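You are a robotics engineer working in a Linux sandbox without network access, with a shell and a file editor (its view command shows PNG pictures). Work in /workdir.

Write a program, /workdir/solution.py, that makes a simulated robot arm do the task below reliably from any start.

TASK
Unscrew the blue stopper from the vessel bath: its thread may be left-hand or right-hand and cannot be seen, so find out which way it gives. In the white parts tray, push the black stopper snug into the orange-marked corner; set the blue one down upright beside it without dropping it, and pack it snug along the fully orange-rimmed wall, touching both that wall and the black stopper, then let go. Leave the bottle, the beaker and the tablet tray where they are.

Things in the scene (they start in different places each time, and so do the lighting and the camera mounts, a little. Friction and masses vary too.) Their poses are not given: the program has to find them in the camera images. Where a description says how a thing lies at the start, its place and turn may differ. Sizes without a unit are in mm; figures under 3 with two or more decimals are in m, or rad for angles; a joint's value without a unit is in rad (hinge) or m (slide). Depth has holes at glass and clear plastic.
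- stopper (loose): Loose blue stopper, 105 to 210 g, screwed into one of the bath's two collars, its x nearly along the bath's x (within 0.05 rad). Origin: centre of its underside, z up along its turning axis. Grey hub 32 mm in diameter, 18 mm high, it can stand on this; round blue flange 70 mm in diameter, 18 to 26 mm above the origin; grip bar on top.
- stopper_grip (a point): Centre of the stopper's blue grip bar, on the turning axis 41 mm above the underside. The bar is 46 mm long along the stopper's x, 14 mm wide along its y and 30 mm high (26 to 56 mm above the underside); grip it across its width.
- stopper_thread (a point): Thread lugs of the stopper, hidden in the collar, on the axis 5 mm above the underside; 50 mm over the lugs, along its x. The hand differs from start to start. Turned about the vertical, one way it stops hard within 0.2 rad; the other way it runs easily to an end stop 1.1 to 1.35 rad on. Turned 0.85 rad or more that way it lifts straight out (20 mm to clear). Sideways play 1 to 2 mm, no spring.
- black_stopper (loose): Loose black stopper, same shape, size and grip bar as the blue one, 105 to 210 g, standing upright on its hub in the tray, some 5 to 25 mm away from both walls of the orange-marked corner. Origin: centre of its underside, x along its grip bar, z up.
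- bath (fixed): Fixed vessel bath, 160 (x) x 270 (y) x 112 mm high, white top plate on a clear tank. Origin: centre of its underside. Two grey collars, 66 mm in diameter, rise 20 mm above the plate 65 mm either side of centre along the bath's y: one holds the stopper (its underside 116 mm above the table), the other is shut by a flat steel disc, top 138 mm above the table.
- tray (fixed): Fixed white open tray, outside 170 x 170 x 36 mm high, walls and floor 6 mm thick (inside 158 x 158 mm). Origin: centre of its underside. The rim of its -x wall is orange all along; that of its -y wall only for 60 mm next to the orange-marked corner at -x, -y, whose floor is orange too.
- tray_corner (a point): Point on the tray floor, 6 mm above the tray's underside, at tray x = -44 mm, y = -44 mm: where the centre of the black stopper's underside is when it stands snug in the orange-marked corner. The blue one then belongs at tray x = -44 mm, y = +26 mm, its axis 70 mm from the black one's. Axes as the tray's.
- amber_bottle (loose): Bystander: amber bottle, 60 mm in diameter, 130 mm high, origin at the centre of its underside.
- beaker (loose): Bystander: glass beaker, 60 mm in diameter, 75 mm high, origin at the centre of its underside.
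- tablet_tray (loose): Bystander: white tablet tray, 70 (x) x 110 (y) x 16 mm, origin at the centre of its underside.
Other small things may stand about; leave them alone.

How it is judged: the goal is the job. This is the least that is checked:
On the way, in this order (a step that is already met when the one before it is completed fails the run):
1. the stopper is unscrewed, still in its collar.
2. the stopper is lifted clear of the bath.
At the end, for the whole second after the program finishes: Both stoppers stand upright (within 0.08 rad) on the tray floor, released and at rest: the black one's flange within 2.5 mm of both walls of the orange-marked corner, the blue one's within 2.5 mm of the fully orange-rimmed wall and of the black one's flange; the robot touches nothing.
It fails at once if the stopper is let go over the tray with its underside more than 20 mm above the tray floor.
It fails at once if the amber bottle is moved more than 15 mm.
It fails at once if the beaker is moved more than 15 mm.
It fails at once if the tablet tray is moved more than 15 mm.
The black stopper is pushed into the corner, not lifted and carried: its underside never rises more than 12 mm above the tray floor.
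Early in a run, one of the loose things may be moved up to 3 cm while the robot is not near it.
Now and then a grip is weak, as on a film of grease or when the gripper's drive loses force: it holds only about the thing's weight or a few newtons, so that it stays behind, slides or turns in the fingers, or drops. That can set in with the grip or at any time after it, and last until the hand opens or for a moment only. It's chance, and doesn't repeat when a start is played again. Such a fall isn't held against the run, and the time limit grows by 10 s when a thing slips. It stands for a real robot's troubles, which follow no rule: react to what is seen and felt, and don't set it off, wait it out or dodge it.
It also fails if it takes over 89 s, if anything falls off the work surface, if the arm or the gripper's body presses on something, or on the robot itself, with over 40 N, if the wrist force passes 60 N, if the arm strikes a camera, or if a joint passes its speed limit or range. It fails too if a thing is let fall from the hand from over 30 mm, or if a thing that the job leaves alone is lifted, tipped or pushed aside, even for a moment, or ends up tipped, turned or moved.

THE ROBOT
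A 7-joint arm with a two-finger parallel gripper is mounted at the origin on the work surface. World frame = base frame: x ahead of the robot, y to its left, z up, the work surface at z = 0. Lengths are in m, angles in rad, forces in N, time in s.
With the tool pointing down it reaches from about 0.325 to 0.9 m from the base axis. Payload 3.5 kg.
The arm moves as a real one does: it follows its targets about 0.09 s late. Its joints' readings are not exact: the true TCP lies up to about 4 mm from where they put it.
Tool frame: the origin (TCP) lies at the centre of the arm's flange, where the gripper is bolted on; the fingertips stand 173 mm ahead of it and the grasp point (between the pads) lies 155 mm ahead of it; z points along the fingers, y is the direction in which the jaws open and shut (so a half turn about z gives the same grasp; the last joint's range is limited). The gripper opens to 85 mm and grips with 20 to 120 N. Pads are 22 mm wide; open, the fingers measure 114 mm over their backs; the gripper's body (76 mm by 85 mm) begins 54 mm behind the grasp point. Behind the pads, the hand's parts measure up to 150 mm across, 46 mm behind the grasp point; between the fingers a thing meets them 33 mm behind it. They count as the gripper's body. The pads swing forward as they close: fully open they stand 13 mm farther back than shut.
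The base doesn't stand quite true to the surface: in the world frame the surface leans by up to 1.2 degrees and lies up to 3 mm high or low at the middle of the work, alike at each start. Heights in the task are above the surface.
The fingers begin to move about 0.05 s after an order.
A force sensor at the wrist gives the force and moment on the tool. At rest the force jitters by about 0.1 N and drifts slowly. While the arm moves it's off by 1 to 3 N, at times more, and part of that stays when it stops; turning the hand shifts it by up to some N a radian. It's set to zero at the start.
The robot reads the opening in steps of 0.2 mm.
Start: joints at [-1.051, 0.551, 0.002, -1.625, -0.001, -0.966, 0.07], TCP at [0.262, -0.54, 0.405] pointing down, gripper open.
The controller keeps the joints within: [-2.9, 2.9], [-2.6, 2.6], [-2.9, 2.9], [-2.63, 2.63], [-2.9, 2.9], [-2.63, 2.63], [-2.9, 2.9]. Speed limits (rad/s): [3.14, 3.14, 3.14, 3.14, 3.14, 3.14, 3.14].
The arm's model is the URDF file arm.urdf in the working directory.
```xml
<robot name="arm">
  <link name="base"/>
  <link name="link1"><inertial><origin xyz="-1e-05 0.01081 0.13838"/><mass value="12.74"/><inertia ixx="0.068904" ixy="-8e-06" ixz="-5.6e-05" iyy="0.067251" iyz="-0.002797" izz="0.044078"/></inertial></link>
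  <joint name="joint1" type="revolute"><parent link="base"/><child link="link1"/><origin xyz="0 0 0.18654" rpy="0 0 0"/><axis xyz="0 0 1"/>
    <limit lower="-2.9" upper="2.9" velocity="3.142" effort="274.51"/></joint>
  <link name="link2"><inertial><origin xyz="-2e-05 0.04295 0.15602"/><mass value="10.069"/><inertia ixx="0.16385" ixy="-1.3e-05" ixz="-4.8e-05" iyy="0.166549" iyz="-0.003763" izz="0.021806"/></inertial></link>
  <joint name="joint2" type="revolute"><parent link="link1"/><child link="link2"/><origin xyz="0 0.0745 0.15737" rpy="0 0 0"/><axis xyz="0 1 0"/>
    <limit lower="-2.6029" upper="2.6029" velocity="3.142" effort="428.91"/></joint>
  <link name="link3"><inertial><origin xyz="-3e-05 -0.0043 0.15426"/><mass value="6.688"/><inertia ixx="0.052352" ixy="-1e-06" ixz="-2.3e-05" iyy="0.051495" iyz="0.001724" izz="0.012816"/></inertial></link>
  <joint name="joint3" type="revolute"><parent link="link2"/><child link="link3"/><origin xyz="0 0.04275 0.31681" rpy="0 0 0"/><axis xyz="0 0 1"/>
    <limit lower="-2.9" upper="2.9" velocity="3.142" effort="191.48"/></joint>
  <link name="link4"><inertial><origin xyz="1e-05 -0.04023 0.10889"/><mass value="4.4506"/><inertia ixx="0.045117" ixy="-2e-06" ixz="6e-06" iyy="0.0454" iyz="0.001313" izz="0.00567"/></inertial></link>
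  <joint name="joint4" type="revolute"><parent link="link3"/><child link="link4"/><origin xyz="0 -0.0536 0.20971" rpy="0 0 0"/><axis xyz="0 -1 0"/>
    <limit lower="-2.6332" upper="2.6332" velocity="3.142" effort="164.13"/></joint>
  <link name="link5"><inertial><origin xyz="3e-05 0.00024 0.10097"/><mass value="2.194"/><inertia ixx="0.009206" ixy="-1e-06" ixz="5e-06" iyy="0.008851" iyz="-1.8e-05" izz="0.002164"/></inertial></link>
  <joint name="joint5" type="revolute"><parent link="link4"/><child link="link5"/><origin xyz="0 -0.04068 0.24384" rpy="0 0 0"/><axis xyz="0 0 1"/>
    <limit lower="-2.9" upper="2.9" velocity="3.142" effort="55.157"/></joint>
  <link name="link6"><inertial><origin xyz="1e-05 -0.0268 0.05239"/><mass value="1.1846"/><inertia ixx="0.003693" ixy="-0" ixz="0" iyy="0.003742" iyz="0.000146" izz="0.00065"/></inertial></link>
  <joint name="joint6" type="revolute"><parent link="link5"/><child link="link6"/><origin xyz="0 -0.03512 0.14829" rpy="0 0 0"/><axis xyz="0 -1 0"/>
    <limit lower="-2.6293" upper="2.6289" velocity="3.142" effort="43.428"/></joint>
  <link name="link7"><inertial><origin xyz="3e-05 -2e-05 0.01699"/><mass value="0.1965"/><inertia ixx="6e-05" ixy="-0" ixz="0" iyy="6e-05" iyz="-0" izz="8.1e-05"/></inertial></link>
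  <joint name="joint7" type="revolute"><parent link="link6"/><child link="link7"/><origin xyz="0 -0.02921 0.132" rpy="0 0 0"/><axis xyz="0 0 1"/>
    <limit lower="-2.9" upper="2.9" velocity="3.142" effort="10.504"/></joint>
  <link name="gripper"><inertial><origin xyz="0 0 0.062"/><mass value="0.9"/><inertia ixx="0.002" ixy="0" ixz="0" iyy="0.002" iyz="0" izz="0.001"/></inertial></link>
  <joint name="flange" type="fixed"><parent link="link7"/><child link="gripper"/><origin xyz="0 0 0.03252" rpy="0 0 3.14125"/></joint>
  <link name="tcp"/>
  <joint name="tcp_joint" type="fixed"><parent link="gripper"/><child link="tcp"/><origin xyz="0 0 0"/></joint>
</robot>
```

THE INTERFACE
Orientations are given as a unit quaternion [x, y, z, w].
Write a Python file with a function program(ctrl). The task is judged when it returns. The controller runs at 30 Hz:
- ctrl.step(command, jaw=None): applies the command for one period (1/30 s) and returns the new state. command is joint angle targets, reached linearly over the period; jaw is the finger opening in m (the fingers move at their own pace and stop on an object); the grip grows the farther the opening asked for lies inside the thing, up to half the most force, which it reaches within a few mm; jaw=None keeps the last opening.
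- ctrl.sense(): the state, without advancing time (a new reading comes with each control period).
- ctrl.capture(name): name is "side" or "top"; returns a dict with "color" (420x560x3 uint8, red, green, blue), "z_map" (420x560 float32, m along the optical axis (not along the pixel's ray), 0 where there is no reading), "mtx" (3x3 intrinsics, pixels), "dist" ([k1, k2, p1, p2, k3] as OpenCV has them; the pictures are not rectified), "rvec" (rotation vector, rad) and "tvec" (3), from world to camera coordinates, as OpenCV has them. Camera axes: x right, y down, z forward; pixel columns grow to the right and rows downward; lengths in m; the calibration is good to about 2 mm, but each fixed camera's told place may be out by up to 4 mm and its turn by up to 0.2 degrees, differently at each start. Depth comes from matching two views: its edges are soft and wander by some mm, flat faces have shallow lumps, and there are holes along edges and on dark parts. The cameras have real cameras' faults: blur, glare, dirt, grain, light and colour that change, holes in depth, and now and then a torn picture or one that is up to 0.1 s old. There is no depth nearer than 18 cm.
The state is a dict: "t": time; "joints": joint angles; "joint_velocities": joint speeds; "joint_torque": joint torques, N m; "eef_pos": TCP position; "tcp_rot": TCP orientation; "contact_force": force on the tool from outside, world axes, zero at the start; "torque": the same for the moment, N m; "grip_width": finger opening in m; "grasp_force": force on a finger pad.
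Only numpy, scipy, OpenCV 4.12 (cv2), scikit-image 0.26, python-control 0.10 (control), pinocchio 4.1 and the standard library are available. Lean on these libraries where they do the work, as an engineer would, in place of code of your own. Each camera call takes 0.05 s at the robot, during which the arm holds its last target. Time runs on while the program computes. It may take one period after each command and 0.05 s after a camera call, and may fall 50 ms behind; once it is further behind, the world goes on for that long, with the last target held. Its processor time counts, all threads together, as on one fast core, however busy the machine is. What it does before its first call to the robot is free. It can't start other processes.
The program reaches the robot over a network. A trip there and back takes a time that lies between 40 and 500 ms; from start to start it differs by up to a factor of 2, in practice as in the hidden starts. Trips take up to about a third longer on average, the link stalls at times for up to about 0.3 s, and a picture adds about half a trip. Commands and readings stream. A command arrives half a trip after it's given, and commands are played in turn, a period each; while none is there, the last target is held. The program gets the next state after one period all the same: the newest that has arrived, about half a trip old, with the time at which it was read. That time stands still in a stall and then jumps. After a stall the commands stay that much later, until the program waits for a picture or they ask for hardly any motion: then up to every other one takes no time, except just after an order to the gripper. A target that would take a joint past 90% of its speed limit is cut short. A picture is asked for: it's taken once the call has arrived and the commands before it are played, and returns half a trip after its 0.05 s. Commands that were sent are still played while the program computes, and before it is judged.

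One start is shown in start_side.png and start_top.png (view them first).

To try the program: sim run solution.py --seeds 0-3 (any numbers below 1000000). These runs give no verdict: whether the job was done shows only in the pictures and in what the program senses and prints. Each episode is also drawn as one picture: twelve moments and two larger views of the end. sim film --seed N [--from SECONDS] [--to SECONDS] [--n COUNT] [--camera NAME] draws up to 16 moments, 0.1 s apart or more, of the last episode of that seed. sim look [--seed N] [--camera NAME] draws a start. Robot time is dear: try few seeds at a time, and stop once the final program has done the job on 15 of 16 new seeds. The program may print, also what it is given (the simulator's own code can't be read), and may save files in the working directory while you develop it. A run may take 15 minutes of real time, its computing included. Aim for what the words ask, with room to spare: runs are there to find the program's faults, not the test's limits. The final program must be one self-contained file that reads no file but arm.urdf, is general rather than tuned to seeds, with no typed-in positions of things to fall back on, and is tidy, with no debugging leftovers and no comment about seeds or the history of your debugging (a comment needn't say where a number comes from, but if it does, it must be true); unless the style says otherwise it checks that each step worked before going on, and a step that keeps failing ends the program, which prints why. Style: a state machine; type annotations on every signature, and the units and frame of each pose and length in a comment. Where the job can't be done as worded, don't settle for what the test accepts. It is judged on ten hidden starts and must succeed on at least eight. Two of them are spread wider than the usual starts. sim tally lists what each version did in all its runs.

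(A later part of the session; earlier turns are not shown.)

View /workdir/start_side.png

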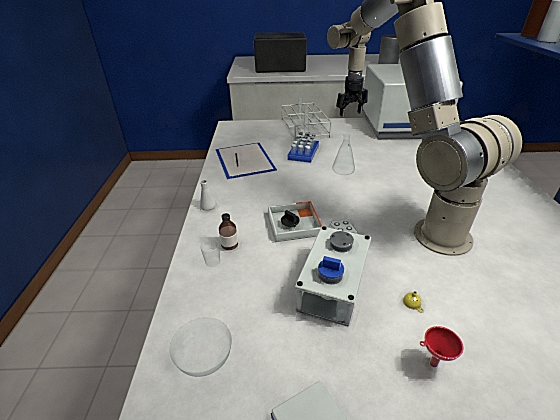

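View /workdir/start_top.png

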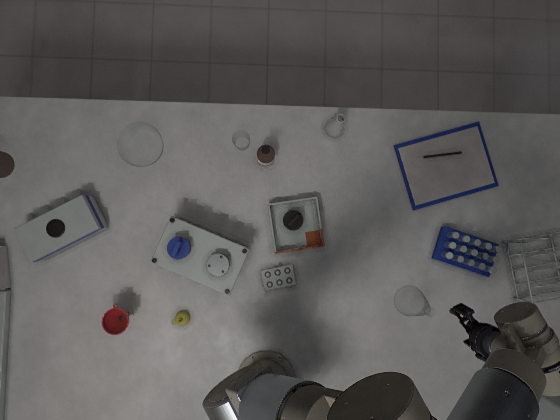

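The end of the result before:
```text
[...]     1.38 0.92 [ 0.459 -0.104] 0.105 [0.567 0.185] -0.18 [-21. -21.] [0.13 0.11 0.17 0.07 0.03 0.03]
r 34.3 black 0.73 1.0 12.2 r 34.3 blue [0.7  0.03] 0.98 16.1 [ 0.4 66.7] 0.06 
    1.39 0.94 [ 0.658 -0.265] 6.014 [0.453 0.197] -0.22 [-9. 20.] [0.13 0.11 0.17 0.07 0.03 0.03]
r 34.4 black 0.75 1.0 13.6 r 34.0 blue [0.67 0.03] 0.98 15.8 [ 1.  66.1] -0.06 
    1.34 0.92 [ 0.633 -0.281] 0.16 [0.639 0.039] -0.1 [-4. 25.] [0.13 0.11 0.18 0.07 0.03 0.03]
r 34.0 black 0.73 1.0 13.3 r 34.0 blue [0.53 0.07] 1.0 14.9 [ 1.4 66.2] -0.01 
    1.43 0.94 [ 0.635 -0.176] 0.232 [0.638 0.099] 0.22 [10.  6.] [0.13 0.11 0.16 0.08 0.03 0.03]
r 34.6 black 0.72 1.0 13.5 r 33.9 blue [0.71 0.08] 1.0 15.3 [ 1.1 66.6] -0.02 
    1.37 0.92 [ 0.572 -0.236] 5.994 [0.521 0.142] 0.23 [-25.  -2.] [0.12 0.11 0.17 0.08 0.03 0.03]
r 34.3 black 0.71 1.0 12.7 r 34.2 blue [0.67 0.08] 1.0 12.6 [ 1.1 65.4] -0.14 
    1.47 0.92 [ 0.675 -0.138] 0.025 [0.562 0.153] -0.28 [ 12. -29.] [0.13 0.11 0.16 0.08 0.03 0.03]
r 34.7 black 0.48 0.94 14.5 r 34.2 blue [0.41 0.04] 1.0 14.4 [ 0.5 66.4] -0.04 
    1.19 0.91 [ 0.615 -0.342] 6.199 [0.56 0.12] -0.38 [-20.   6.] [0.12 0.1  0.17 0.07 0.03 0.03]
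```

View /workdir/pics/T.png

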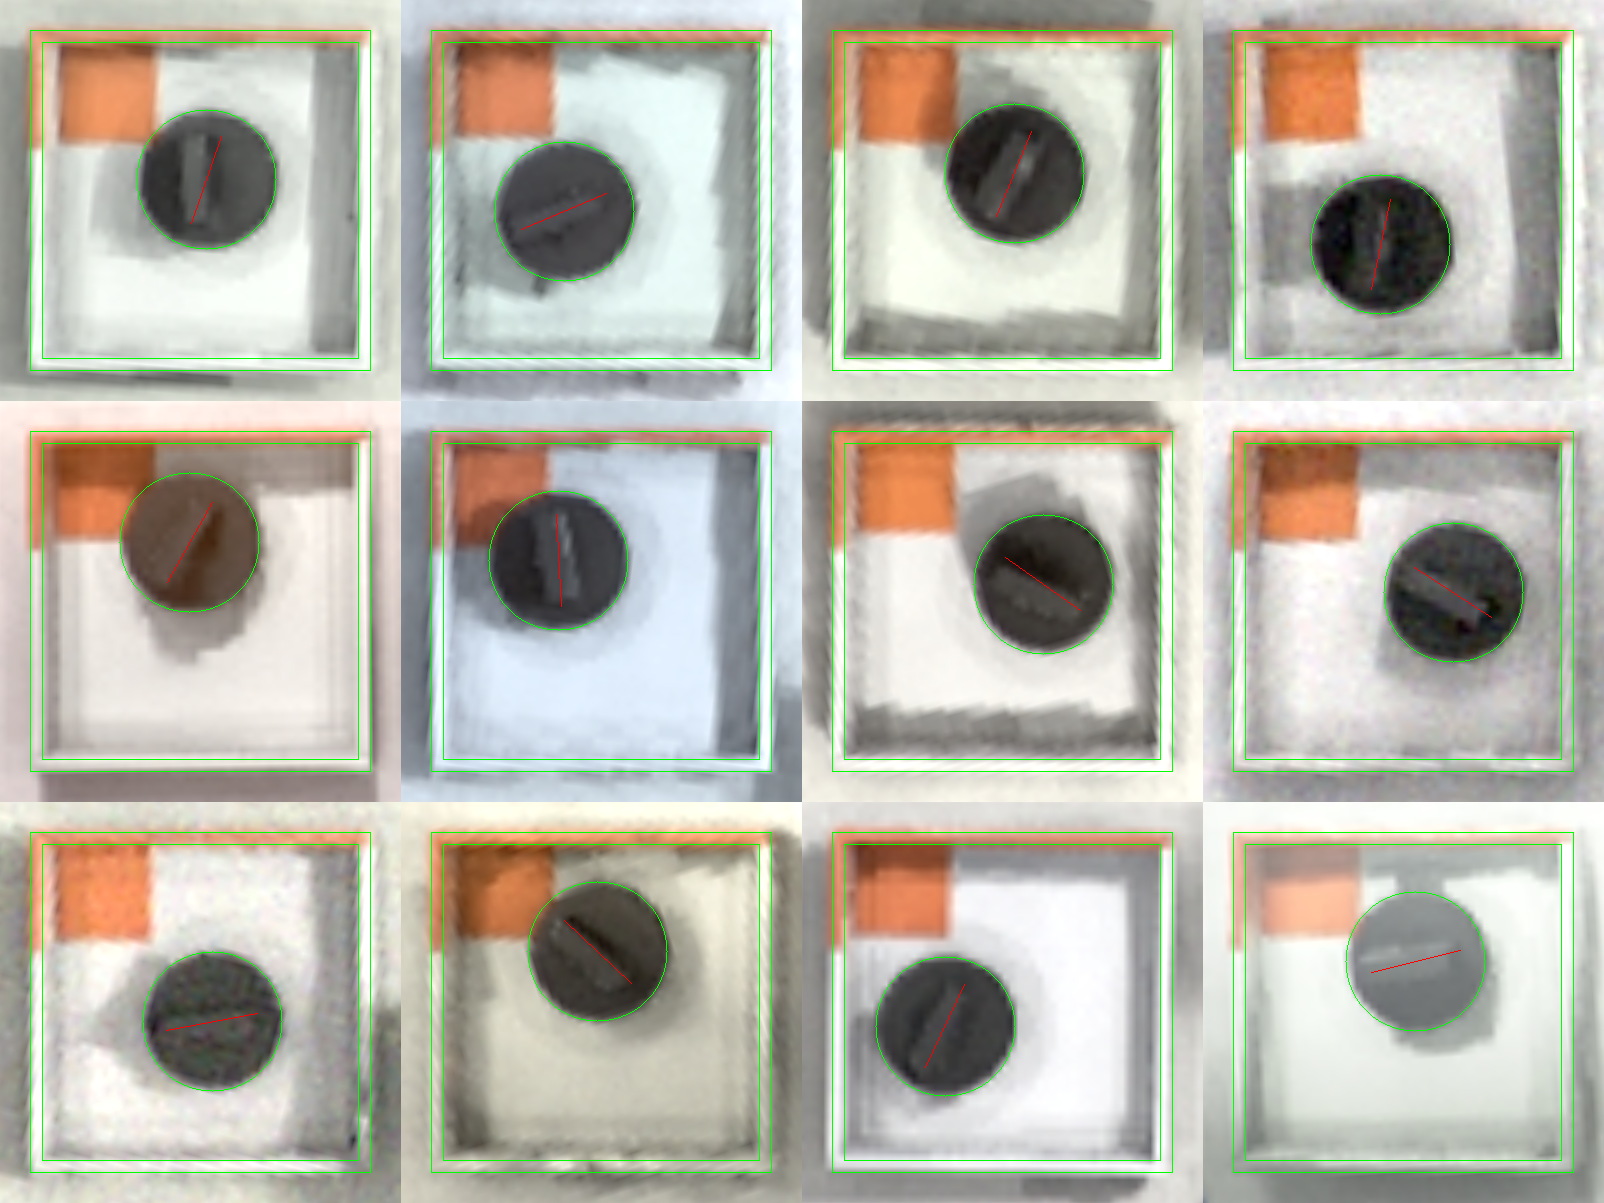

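```bash
cd /workdir; cat > e_body.py <<'E'
import pickle,time,os
class A:
    def __init__(s,ctrl):
        s.c=ctrl;s.m=pin.buildModelFromUrdf('arm.urdf');s.d=s.m.createData();s.f=s.m.getFrameId('tcp')
        s.s=ctrl.sense();s.q=np.array(s.s['joints']);s.log=[];s.tag='';s.jaw=None
    def start(s,b):
        s.b=b;s.read();s.p=s.mp.copy();s.y=s.my
    def read(s):
        R=s.b.rotation.T@Rotation.from_quat(s.s['tcp_rot']).as_matrix()
        s.mp=s.b.actInv(np.array(s.s['eef_pos']))+R[:,2]*.173;s.my=np.arctan2(R[1,0],R[0,0])
        s.F=s.b.rotation.T@s.s['contact_force'];s.T=s.b.rotation.T@s.s['torque']
    def tick(s):
        R=Rotation.from_euler('xz',[np.pi,s.y]).as_matrix();g=s.b*pin.SE3(R,s.p-R[:,2]*.173)
        for i in range(3):
            J=pin.computeFrameJacobian(s.m,s.d,s.q,s.f,pin.LOCAL);pin.framesForwardKinematics(s.m,s.d,s.q)
            e=pin.log(s.d.oMf[s.f].actInv(g)).vector;k=[0,1,3,4,5,6]
            s.q=s.q.copy();s.q[k]+=np.linalg.solve(J[:,k],e)
        s.s=s.c.step(s.q,s.jaw);s.read()
        s.log.append((s.tag,np.r_[s.s['t'],s.p,s.y,s.mp,s.my,s.F,s.T,s.s['grip_width'],s.s['grasp_force']]))
    def move(s,p,y,T):
        p0,y0=s.p.copy(),s.y;n=int(T*30)
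        for i in range(1,n+1):
            u=i/n;u=u**3*(10-15*u+6*u*u);s.p=p0+(p-p0)*u;s.y=y0+(y-y0)*u;s.tick()
    def hold(s,T):
        for i in range(int(T*30)):s.tick()
    def probe(s,d,v,L,th):
        F0=s.F.copy()
        for i in range(int(L/v*30)):
            s.p=s.p+d*v/30;s.tick()
            if -(s.F-F0)@d>th:return True
def program(ctrl):
    a=A(ctrl);fr=[ctrl.capture('top') for i in range(3)]
    b,sc=fit_bench(fr);v=View(fr,b,sc);tr,_=find_tray(v);ba,_=find_bath(v);k=find_black(v,tr);bl=find_screwed_in(v,ba)
    a.start(b);a.jaw=.04
    y=nearest_half_turn(k.yaw,-.4)
    a.tag='go';a.move(np.r_[k.xy,.2],y,2);a.move(np.r_[k.xy,.045],y,1.2);a.hold(.5)
    a.tag='touch';a.probe(-UP,.008,.03,3);a.hold(.6);print('touch',a.mp,a.F)
    a.tag='up';a.move(a.p+UP*.006,y,.4);a.hold(.3)
    a.tag='close';a.jaw=0.;a.hold(1.2)
    a.tag='x';a.probe(-tr.axis(0),.010,.08,6);a.hold(.6);print(tr.to_local(a.mp[:2]))
    a.tag='xb';a.move(a.p+tr.axis(0)*.003,y,1);a.hold(.2)
    a.tag='y';a.probe(-tr.axis(1),.010,.08,6);a.hold(.6);print(tr.to_local(a.mp[:2]))
    a.tag='yb';a.move(a.p+tr.axis(1)*.003,y,1);a.hold(.2)
    a.tag='open';a.jaw=.04;a.hold(.7)
    y=nearest_half_turn(bl.yaw,0)
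    a.tag='go';a.move(a.p*[1,1,0]+UP*.21,a.y,1.2);a.move(np.r_[bl.xy,.21],y,1.6);a.move(np.r_[bl.xy,.155],y,.8);a.hold(.5)
    a.tag='touch2';a.probe(-UP,.008,.03,3);a.hold(.6);print('touch',a.mp,a.F)
    a.tag='up';a.move(a.p+UP*.006,y,.4);a.hold(.3);F0=a.F.copy();T0=a.T.copy()
    a.tag='close2'
    def adm(): a.p=a.p+np.clip((a.F-F0)*.0002,-.01,.01)/30
    for i in range(75):
        a.jaw=max(0,min(.04-i*.002,.024-(i-8)*.0004) );adm();a.tick()
    for sg in(1,-1):
        a.tag='turn%d'%sg
        for i in range(170):
            a.y+=sg*.25/30;adm();a.tick()
            if -sg*(a.T-T0)[2]>.4:break
        print(sg,a.my-y,a.T-T0)
        for i in range(15):adm();a.tick()
    pickle.dump((a.log,tr.yaw),open(f'data/e_{time.time():.2f}.pkl','wb'))
E
cat p_head.py p_vis.py e_body.py > exp.py; sim run exp.py --seeds 0-1; python3 -c "import matplotlib; print(matplotlib.__version__)"; ls data pics
```

```text
seed 0: ran (42.33 s, 0.37 s of it while the program computed)
  peaks (forces smoothed over 0.04 s; joint_speed as a share of its limit): {'wrist_N': 19.39, 'joint_speed': 0.36}
  printed:
    r 34.5 black 0.7 1.0 11.9 r 34.3 blue [0.27 0.05] 1.0 12.7 [ 0.2 66.5] 0.18 touch [ 0.52085654 -0.30582167  0.02676135] [-8.40880835  0.97997247 13.93406066]
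    [-0.04413623  0.00273634]
    [-0.04390016 -0.04566831]
    touch [0.67755121 0.13748617 0.13617349] [-10.59995026  -0.84712807  18.98713863]
    1 0.1497501017083495 [-0.04226455 -0.03629384 -0.53957557]
    -1 -1.1824063154583169 [-0.03505699  2.21054712  0.18460736]
seed 1: ran (46.03 s, 0.41 s of it while the program computed)
  peaks (forces smoothed over 0.04 s; joint_speed as a share of its limit): {'wrist_N': 18.28, 'joint_speed': 0.29}
  printed:
    r 34.3 black 0.73 1.0 12.1 r 34.2 blue [0.01 0.53] 1.0 15.3 [  2.3 -63.2] -0.14 touch [ 0.66149117 -0.20488748  0.02690212] [-1.45706653  3.02001312 11.9493054 ]
    [-0.04548592 -0.01856531]
    [-0.04542419 -0.04464189]
    touch [0.56819307 0.20201678 0.13613583] [-2.59513842  7.84198193 17.82431799]
    1 1.2524340915925272 [-0.89037614 -1.92144818 -0.41624027]
    -1 -0.06608116760976801 [-0.20452543  0.06155554  0.01208929]
seed 0 drawn, picture: /workdir/pics/film_14_0.png
seed 1 drawn, picture: /workdir/pics/film_14_1.png
2 run
3.11.2
data:
c_1799223882.607_932.pkl
c_1799223882.881_931.pkl
c_1799223909.529_2041.pkl
c_1799223909.728_2037.pkl
c_1799223910.163_2040.pkl
c_1799223910.265_2039.pkl
c_1799223925.205_3995.pkl
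c_1799223925.396_3992.pkl
c_1799223925.640_4001.pkl
c_1799223926.050_3998.pkl
c_1799223937.282_6048.pkl
c_1799223937.415_6051.pkl
e_1799224241.50.pkl
e_1799224248.06.pkl

pics:
B.png
T.png
all_side.png
all_top.png
d.png
film_14_0.png
film_14_1.png
look_1.png
```

```bash
cd /workdir; cat > pl.py <<'E'
import pickle,glob,numpy as np,matplotlib;matplotlib.use('Agg');import matplotlib.pyplot as P
fs=sorted(glob.glob('data/e_*'))[-2:]
fig,ax=P.subplots(10,1,figsize=(20,20))
for j,f in enumerate(fs):
    L,_=pickle.load(open(f,'rb'));X=np.array([l[1] for l in L]);tg=[l[0] for l in L];t=X[:,0];a=ax[5*j:]
    a[0].plot(t,(X[:,1:4]-X[:,5:8])*1000);a[0].set_ylim(-4,4);a[1].plot(t,X[:,9:12]);a[2].plot(t,X[:,14]);a[2].plot(t,X[:,8]/3);a[2].set_ylim(-.7,.7);a[3].plot(t,X[:,15]*1000,t,X[:,16]);a[3].plot(t[1:],np.diff(t)*300);
    a[4].plot(t,X[:,12:14])
    for i in range(1,len(L)):
        if tg[i]!=tg[i-1]:
            for b in a[:5]:b.axvline(t[i],c='k',lw=.4)
            a[1].text(t[i],10,tg[i])
    for b in a[:5]:b.grid()
P.tight_layout();P.savefig('pics/pl.png',dpi=90)
E
python3 pl.py
```

View /workdir/pics/pl.png

View /workdir/pics/film_14_0.png

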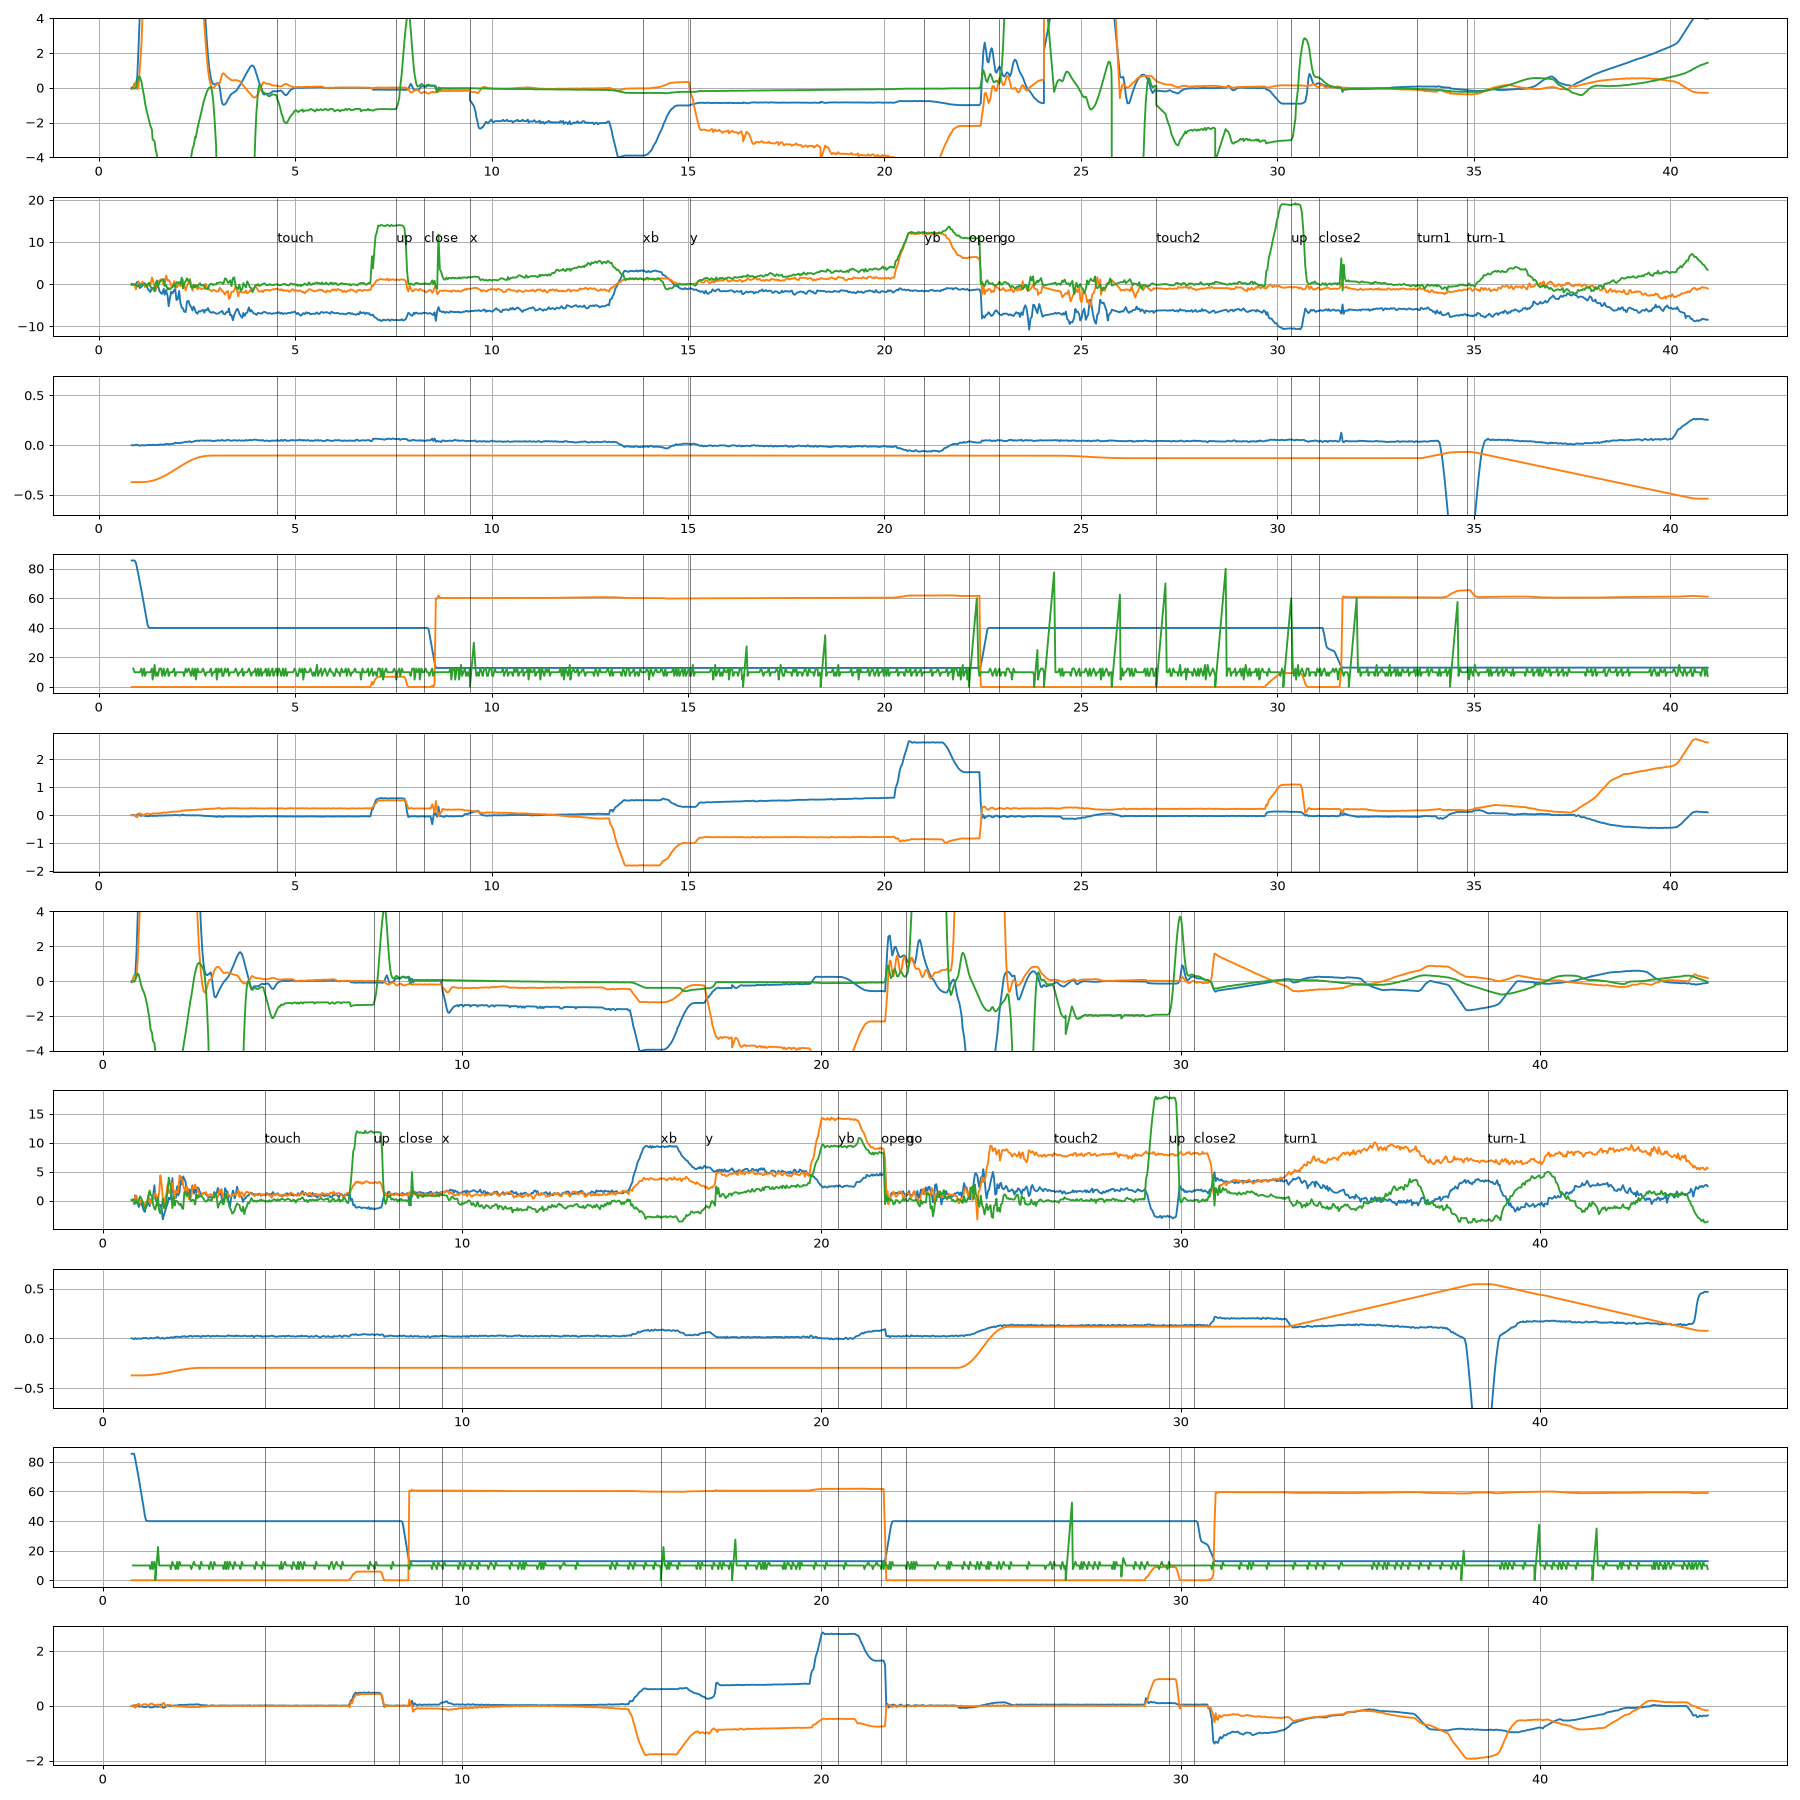

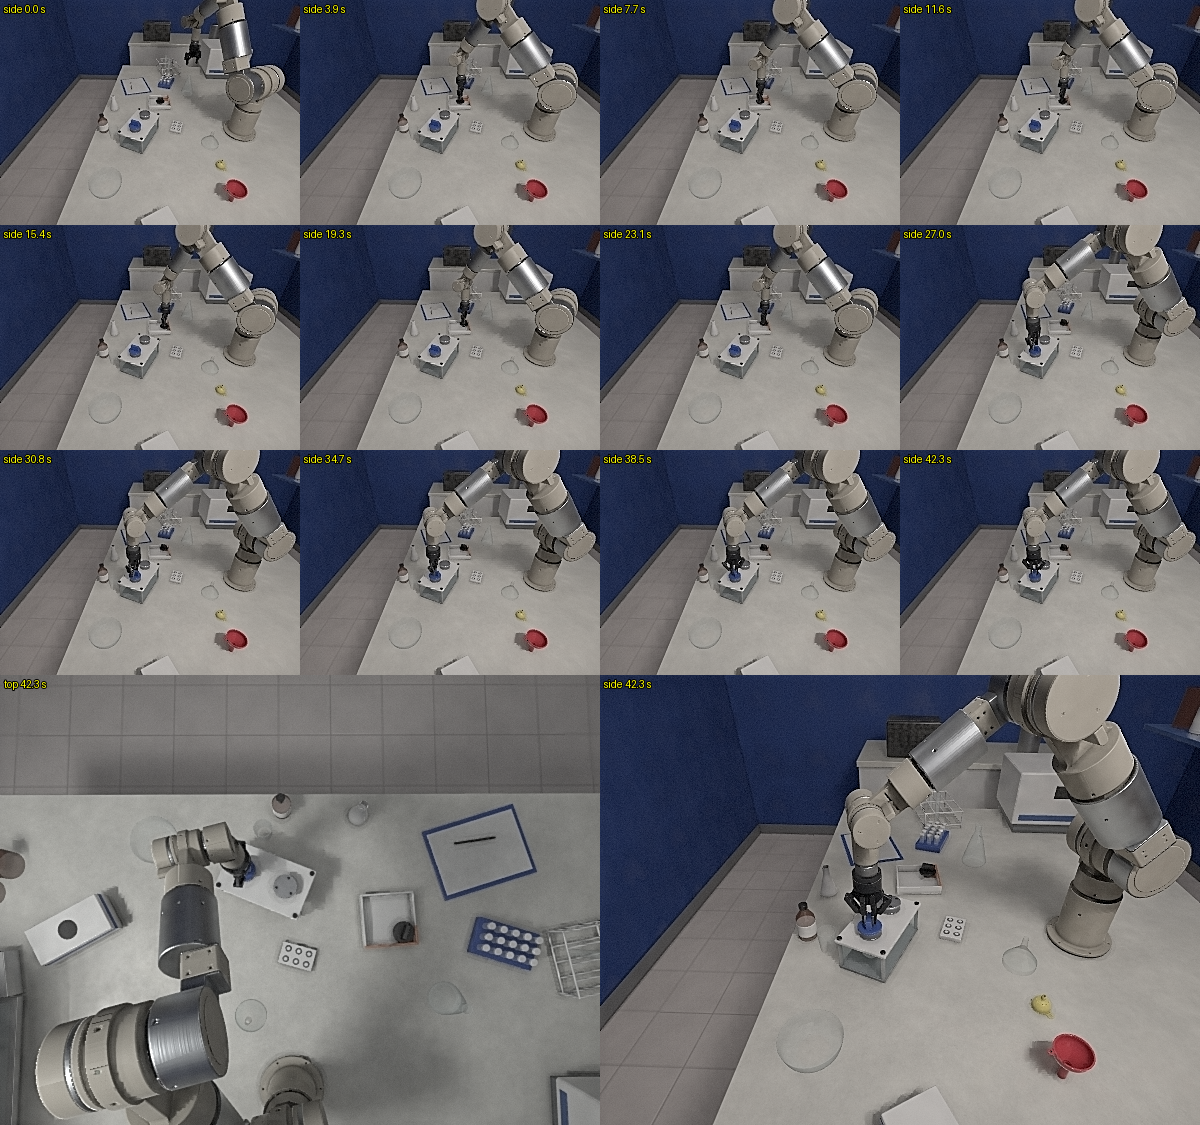

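```bash
cd /workdir; cat > t2.py <<'E'
import pickle,glob,time
exec(open('p_head.py').read()+open('p_vis.py').read().replace("print(","(lambda *a,**k:0)("))
def refine(v,xy,z,y0):
    yaws=y0+np.radians(np.arange(-24,24.1,2));out=[]
    L=grid(np.array([-.019,-.013]),np.array([.019,.013]),.002)
    for y in yaws:
        s=v.read(np.log(v.grey+.2),Placement(xy,y).to_bench(L),z+BAR_TOP)
        g=np.diff(s.mean(0)); out.append((g**2).sum())
    return yaws[np.argmax(out)]
for f in sorted(glob.glob('data/c_*')):
    fr=pickle.load(open(f,'rb'))['top'][:3]
    b,s=fit_bench(fr);v=View(fr,b,s);tr,s1=find_tray(v);ba,s2=find_bath(v);k=find_black(v,tr);bl=find_screwed_in(v,ba)
    y0=fit_bar(v,bl.xy,bl.z)[0]
    print(np.round([nearest_half_turn(y0-ba.yaw,0),nearest_half_turn(refine(v,bl.xy,bl.z,y0)-ba.yaw,0),refine(v,k.xy,k.z,k.yaw)-k.yaw],2))
E
python3 t2.py
```

```text
[0.18 0.04 0.38]
[-0.14 -0.04 -0.07]
[-0.06 -0.03 -0.14]
[-0.09  0.09  0.03]
[ 0.14  0.14 -0.03]
[ 0.08 -0.03  0.1 ]
[0.06 0.06 0.21]
[-0.06 -0.06  0.07]
[-0.01 -0.04 -0.1 ]
[-0.02 -0.05  0.03]
[-0.14 -0.03 -0.03]
[-0.04  0.06 -0.07]
```

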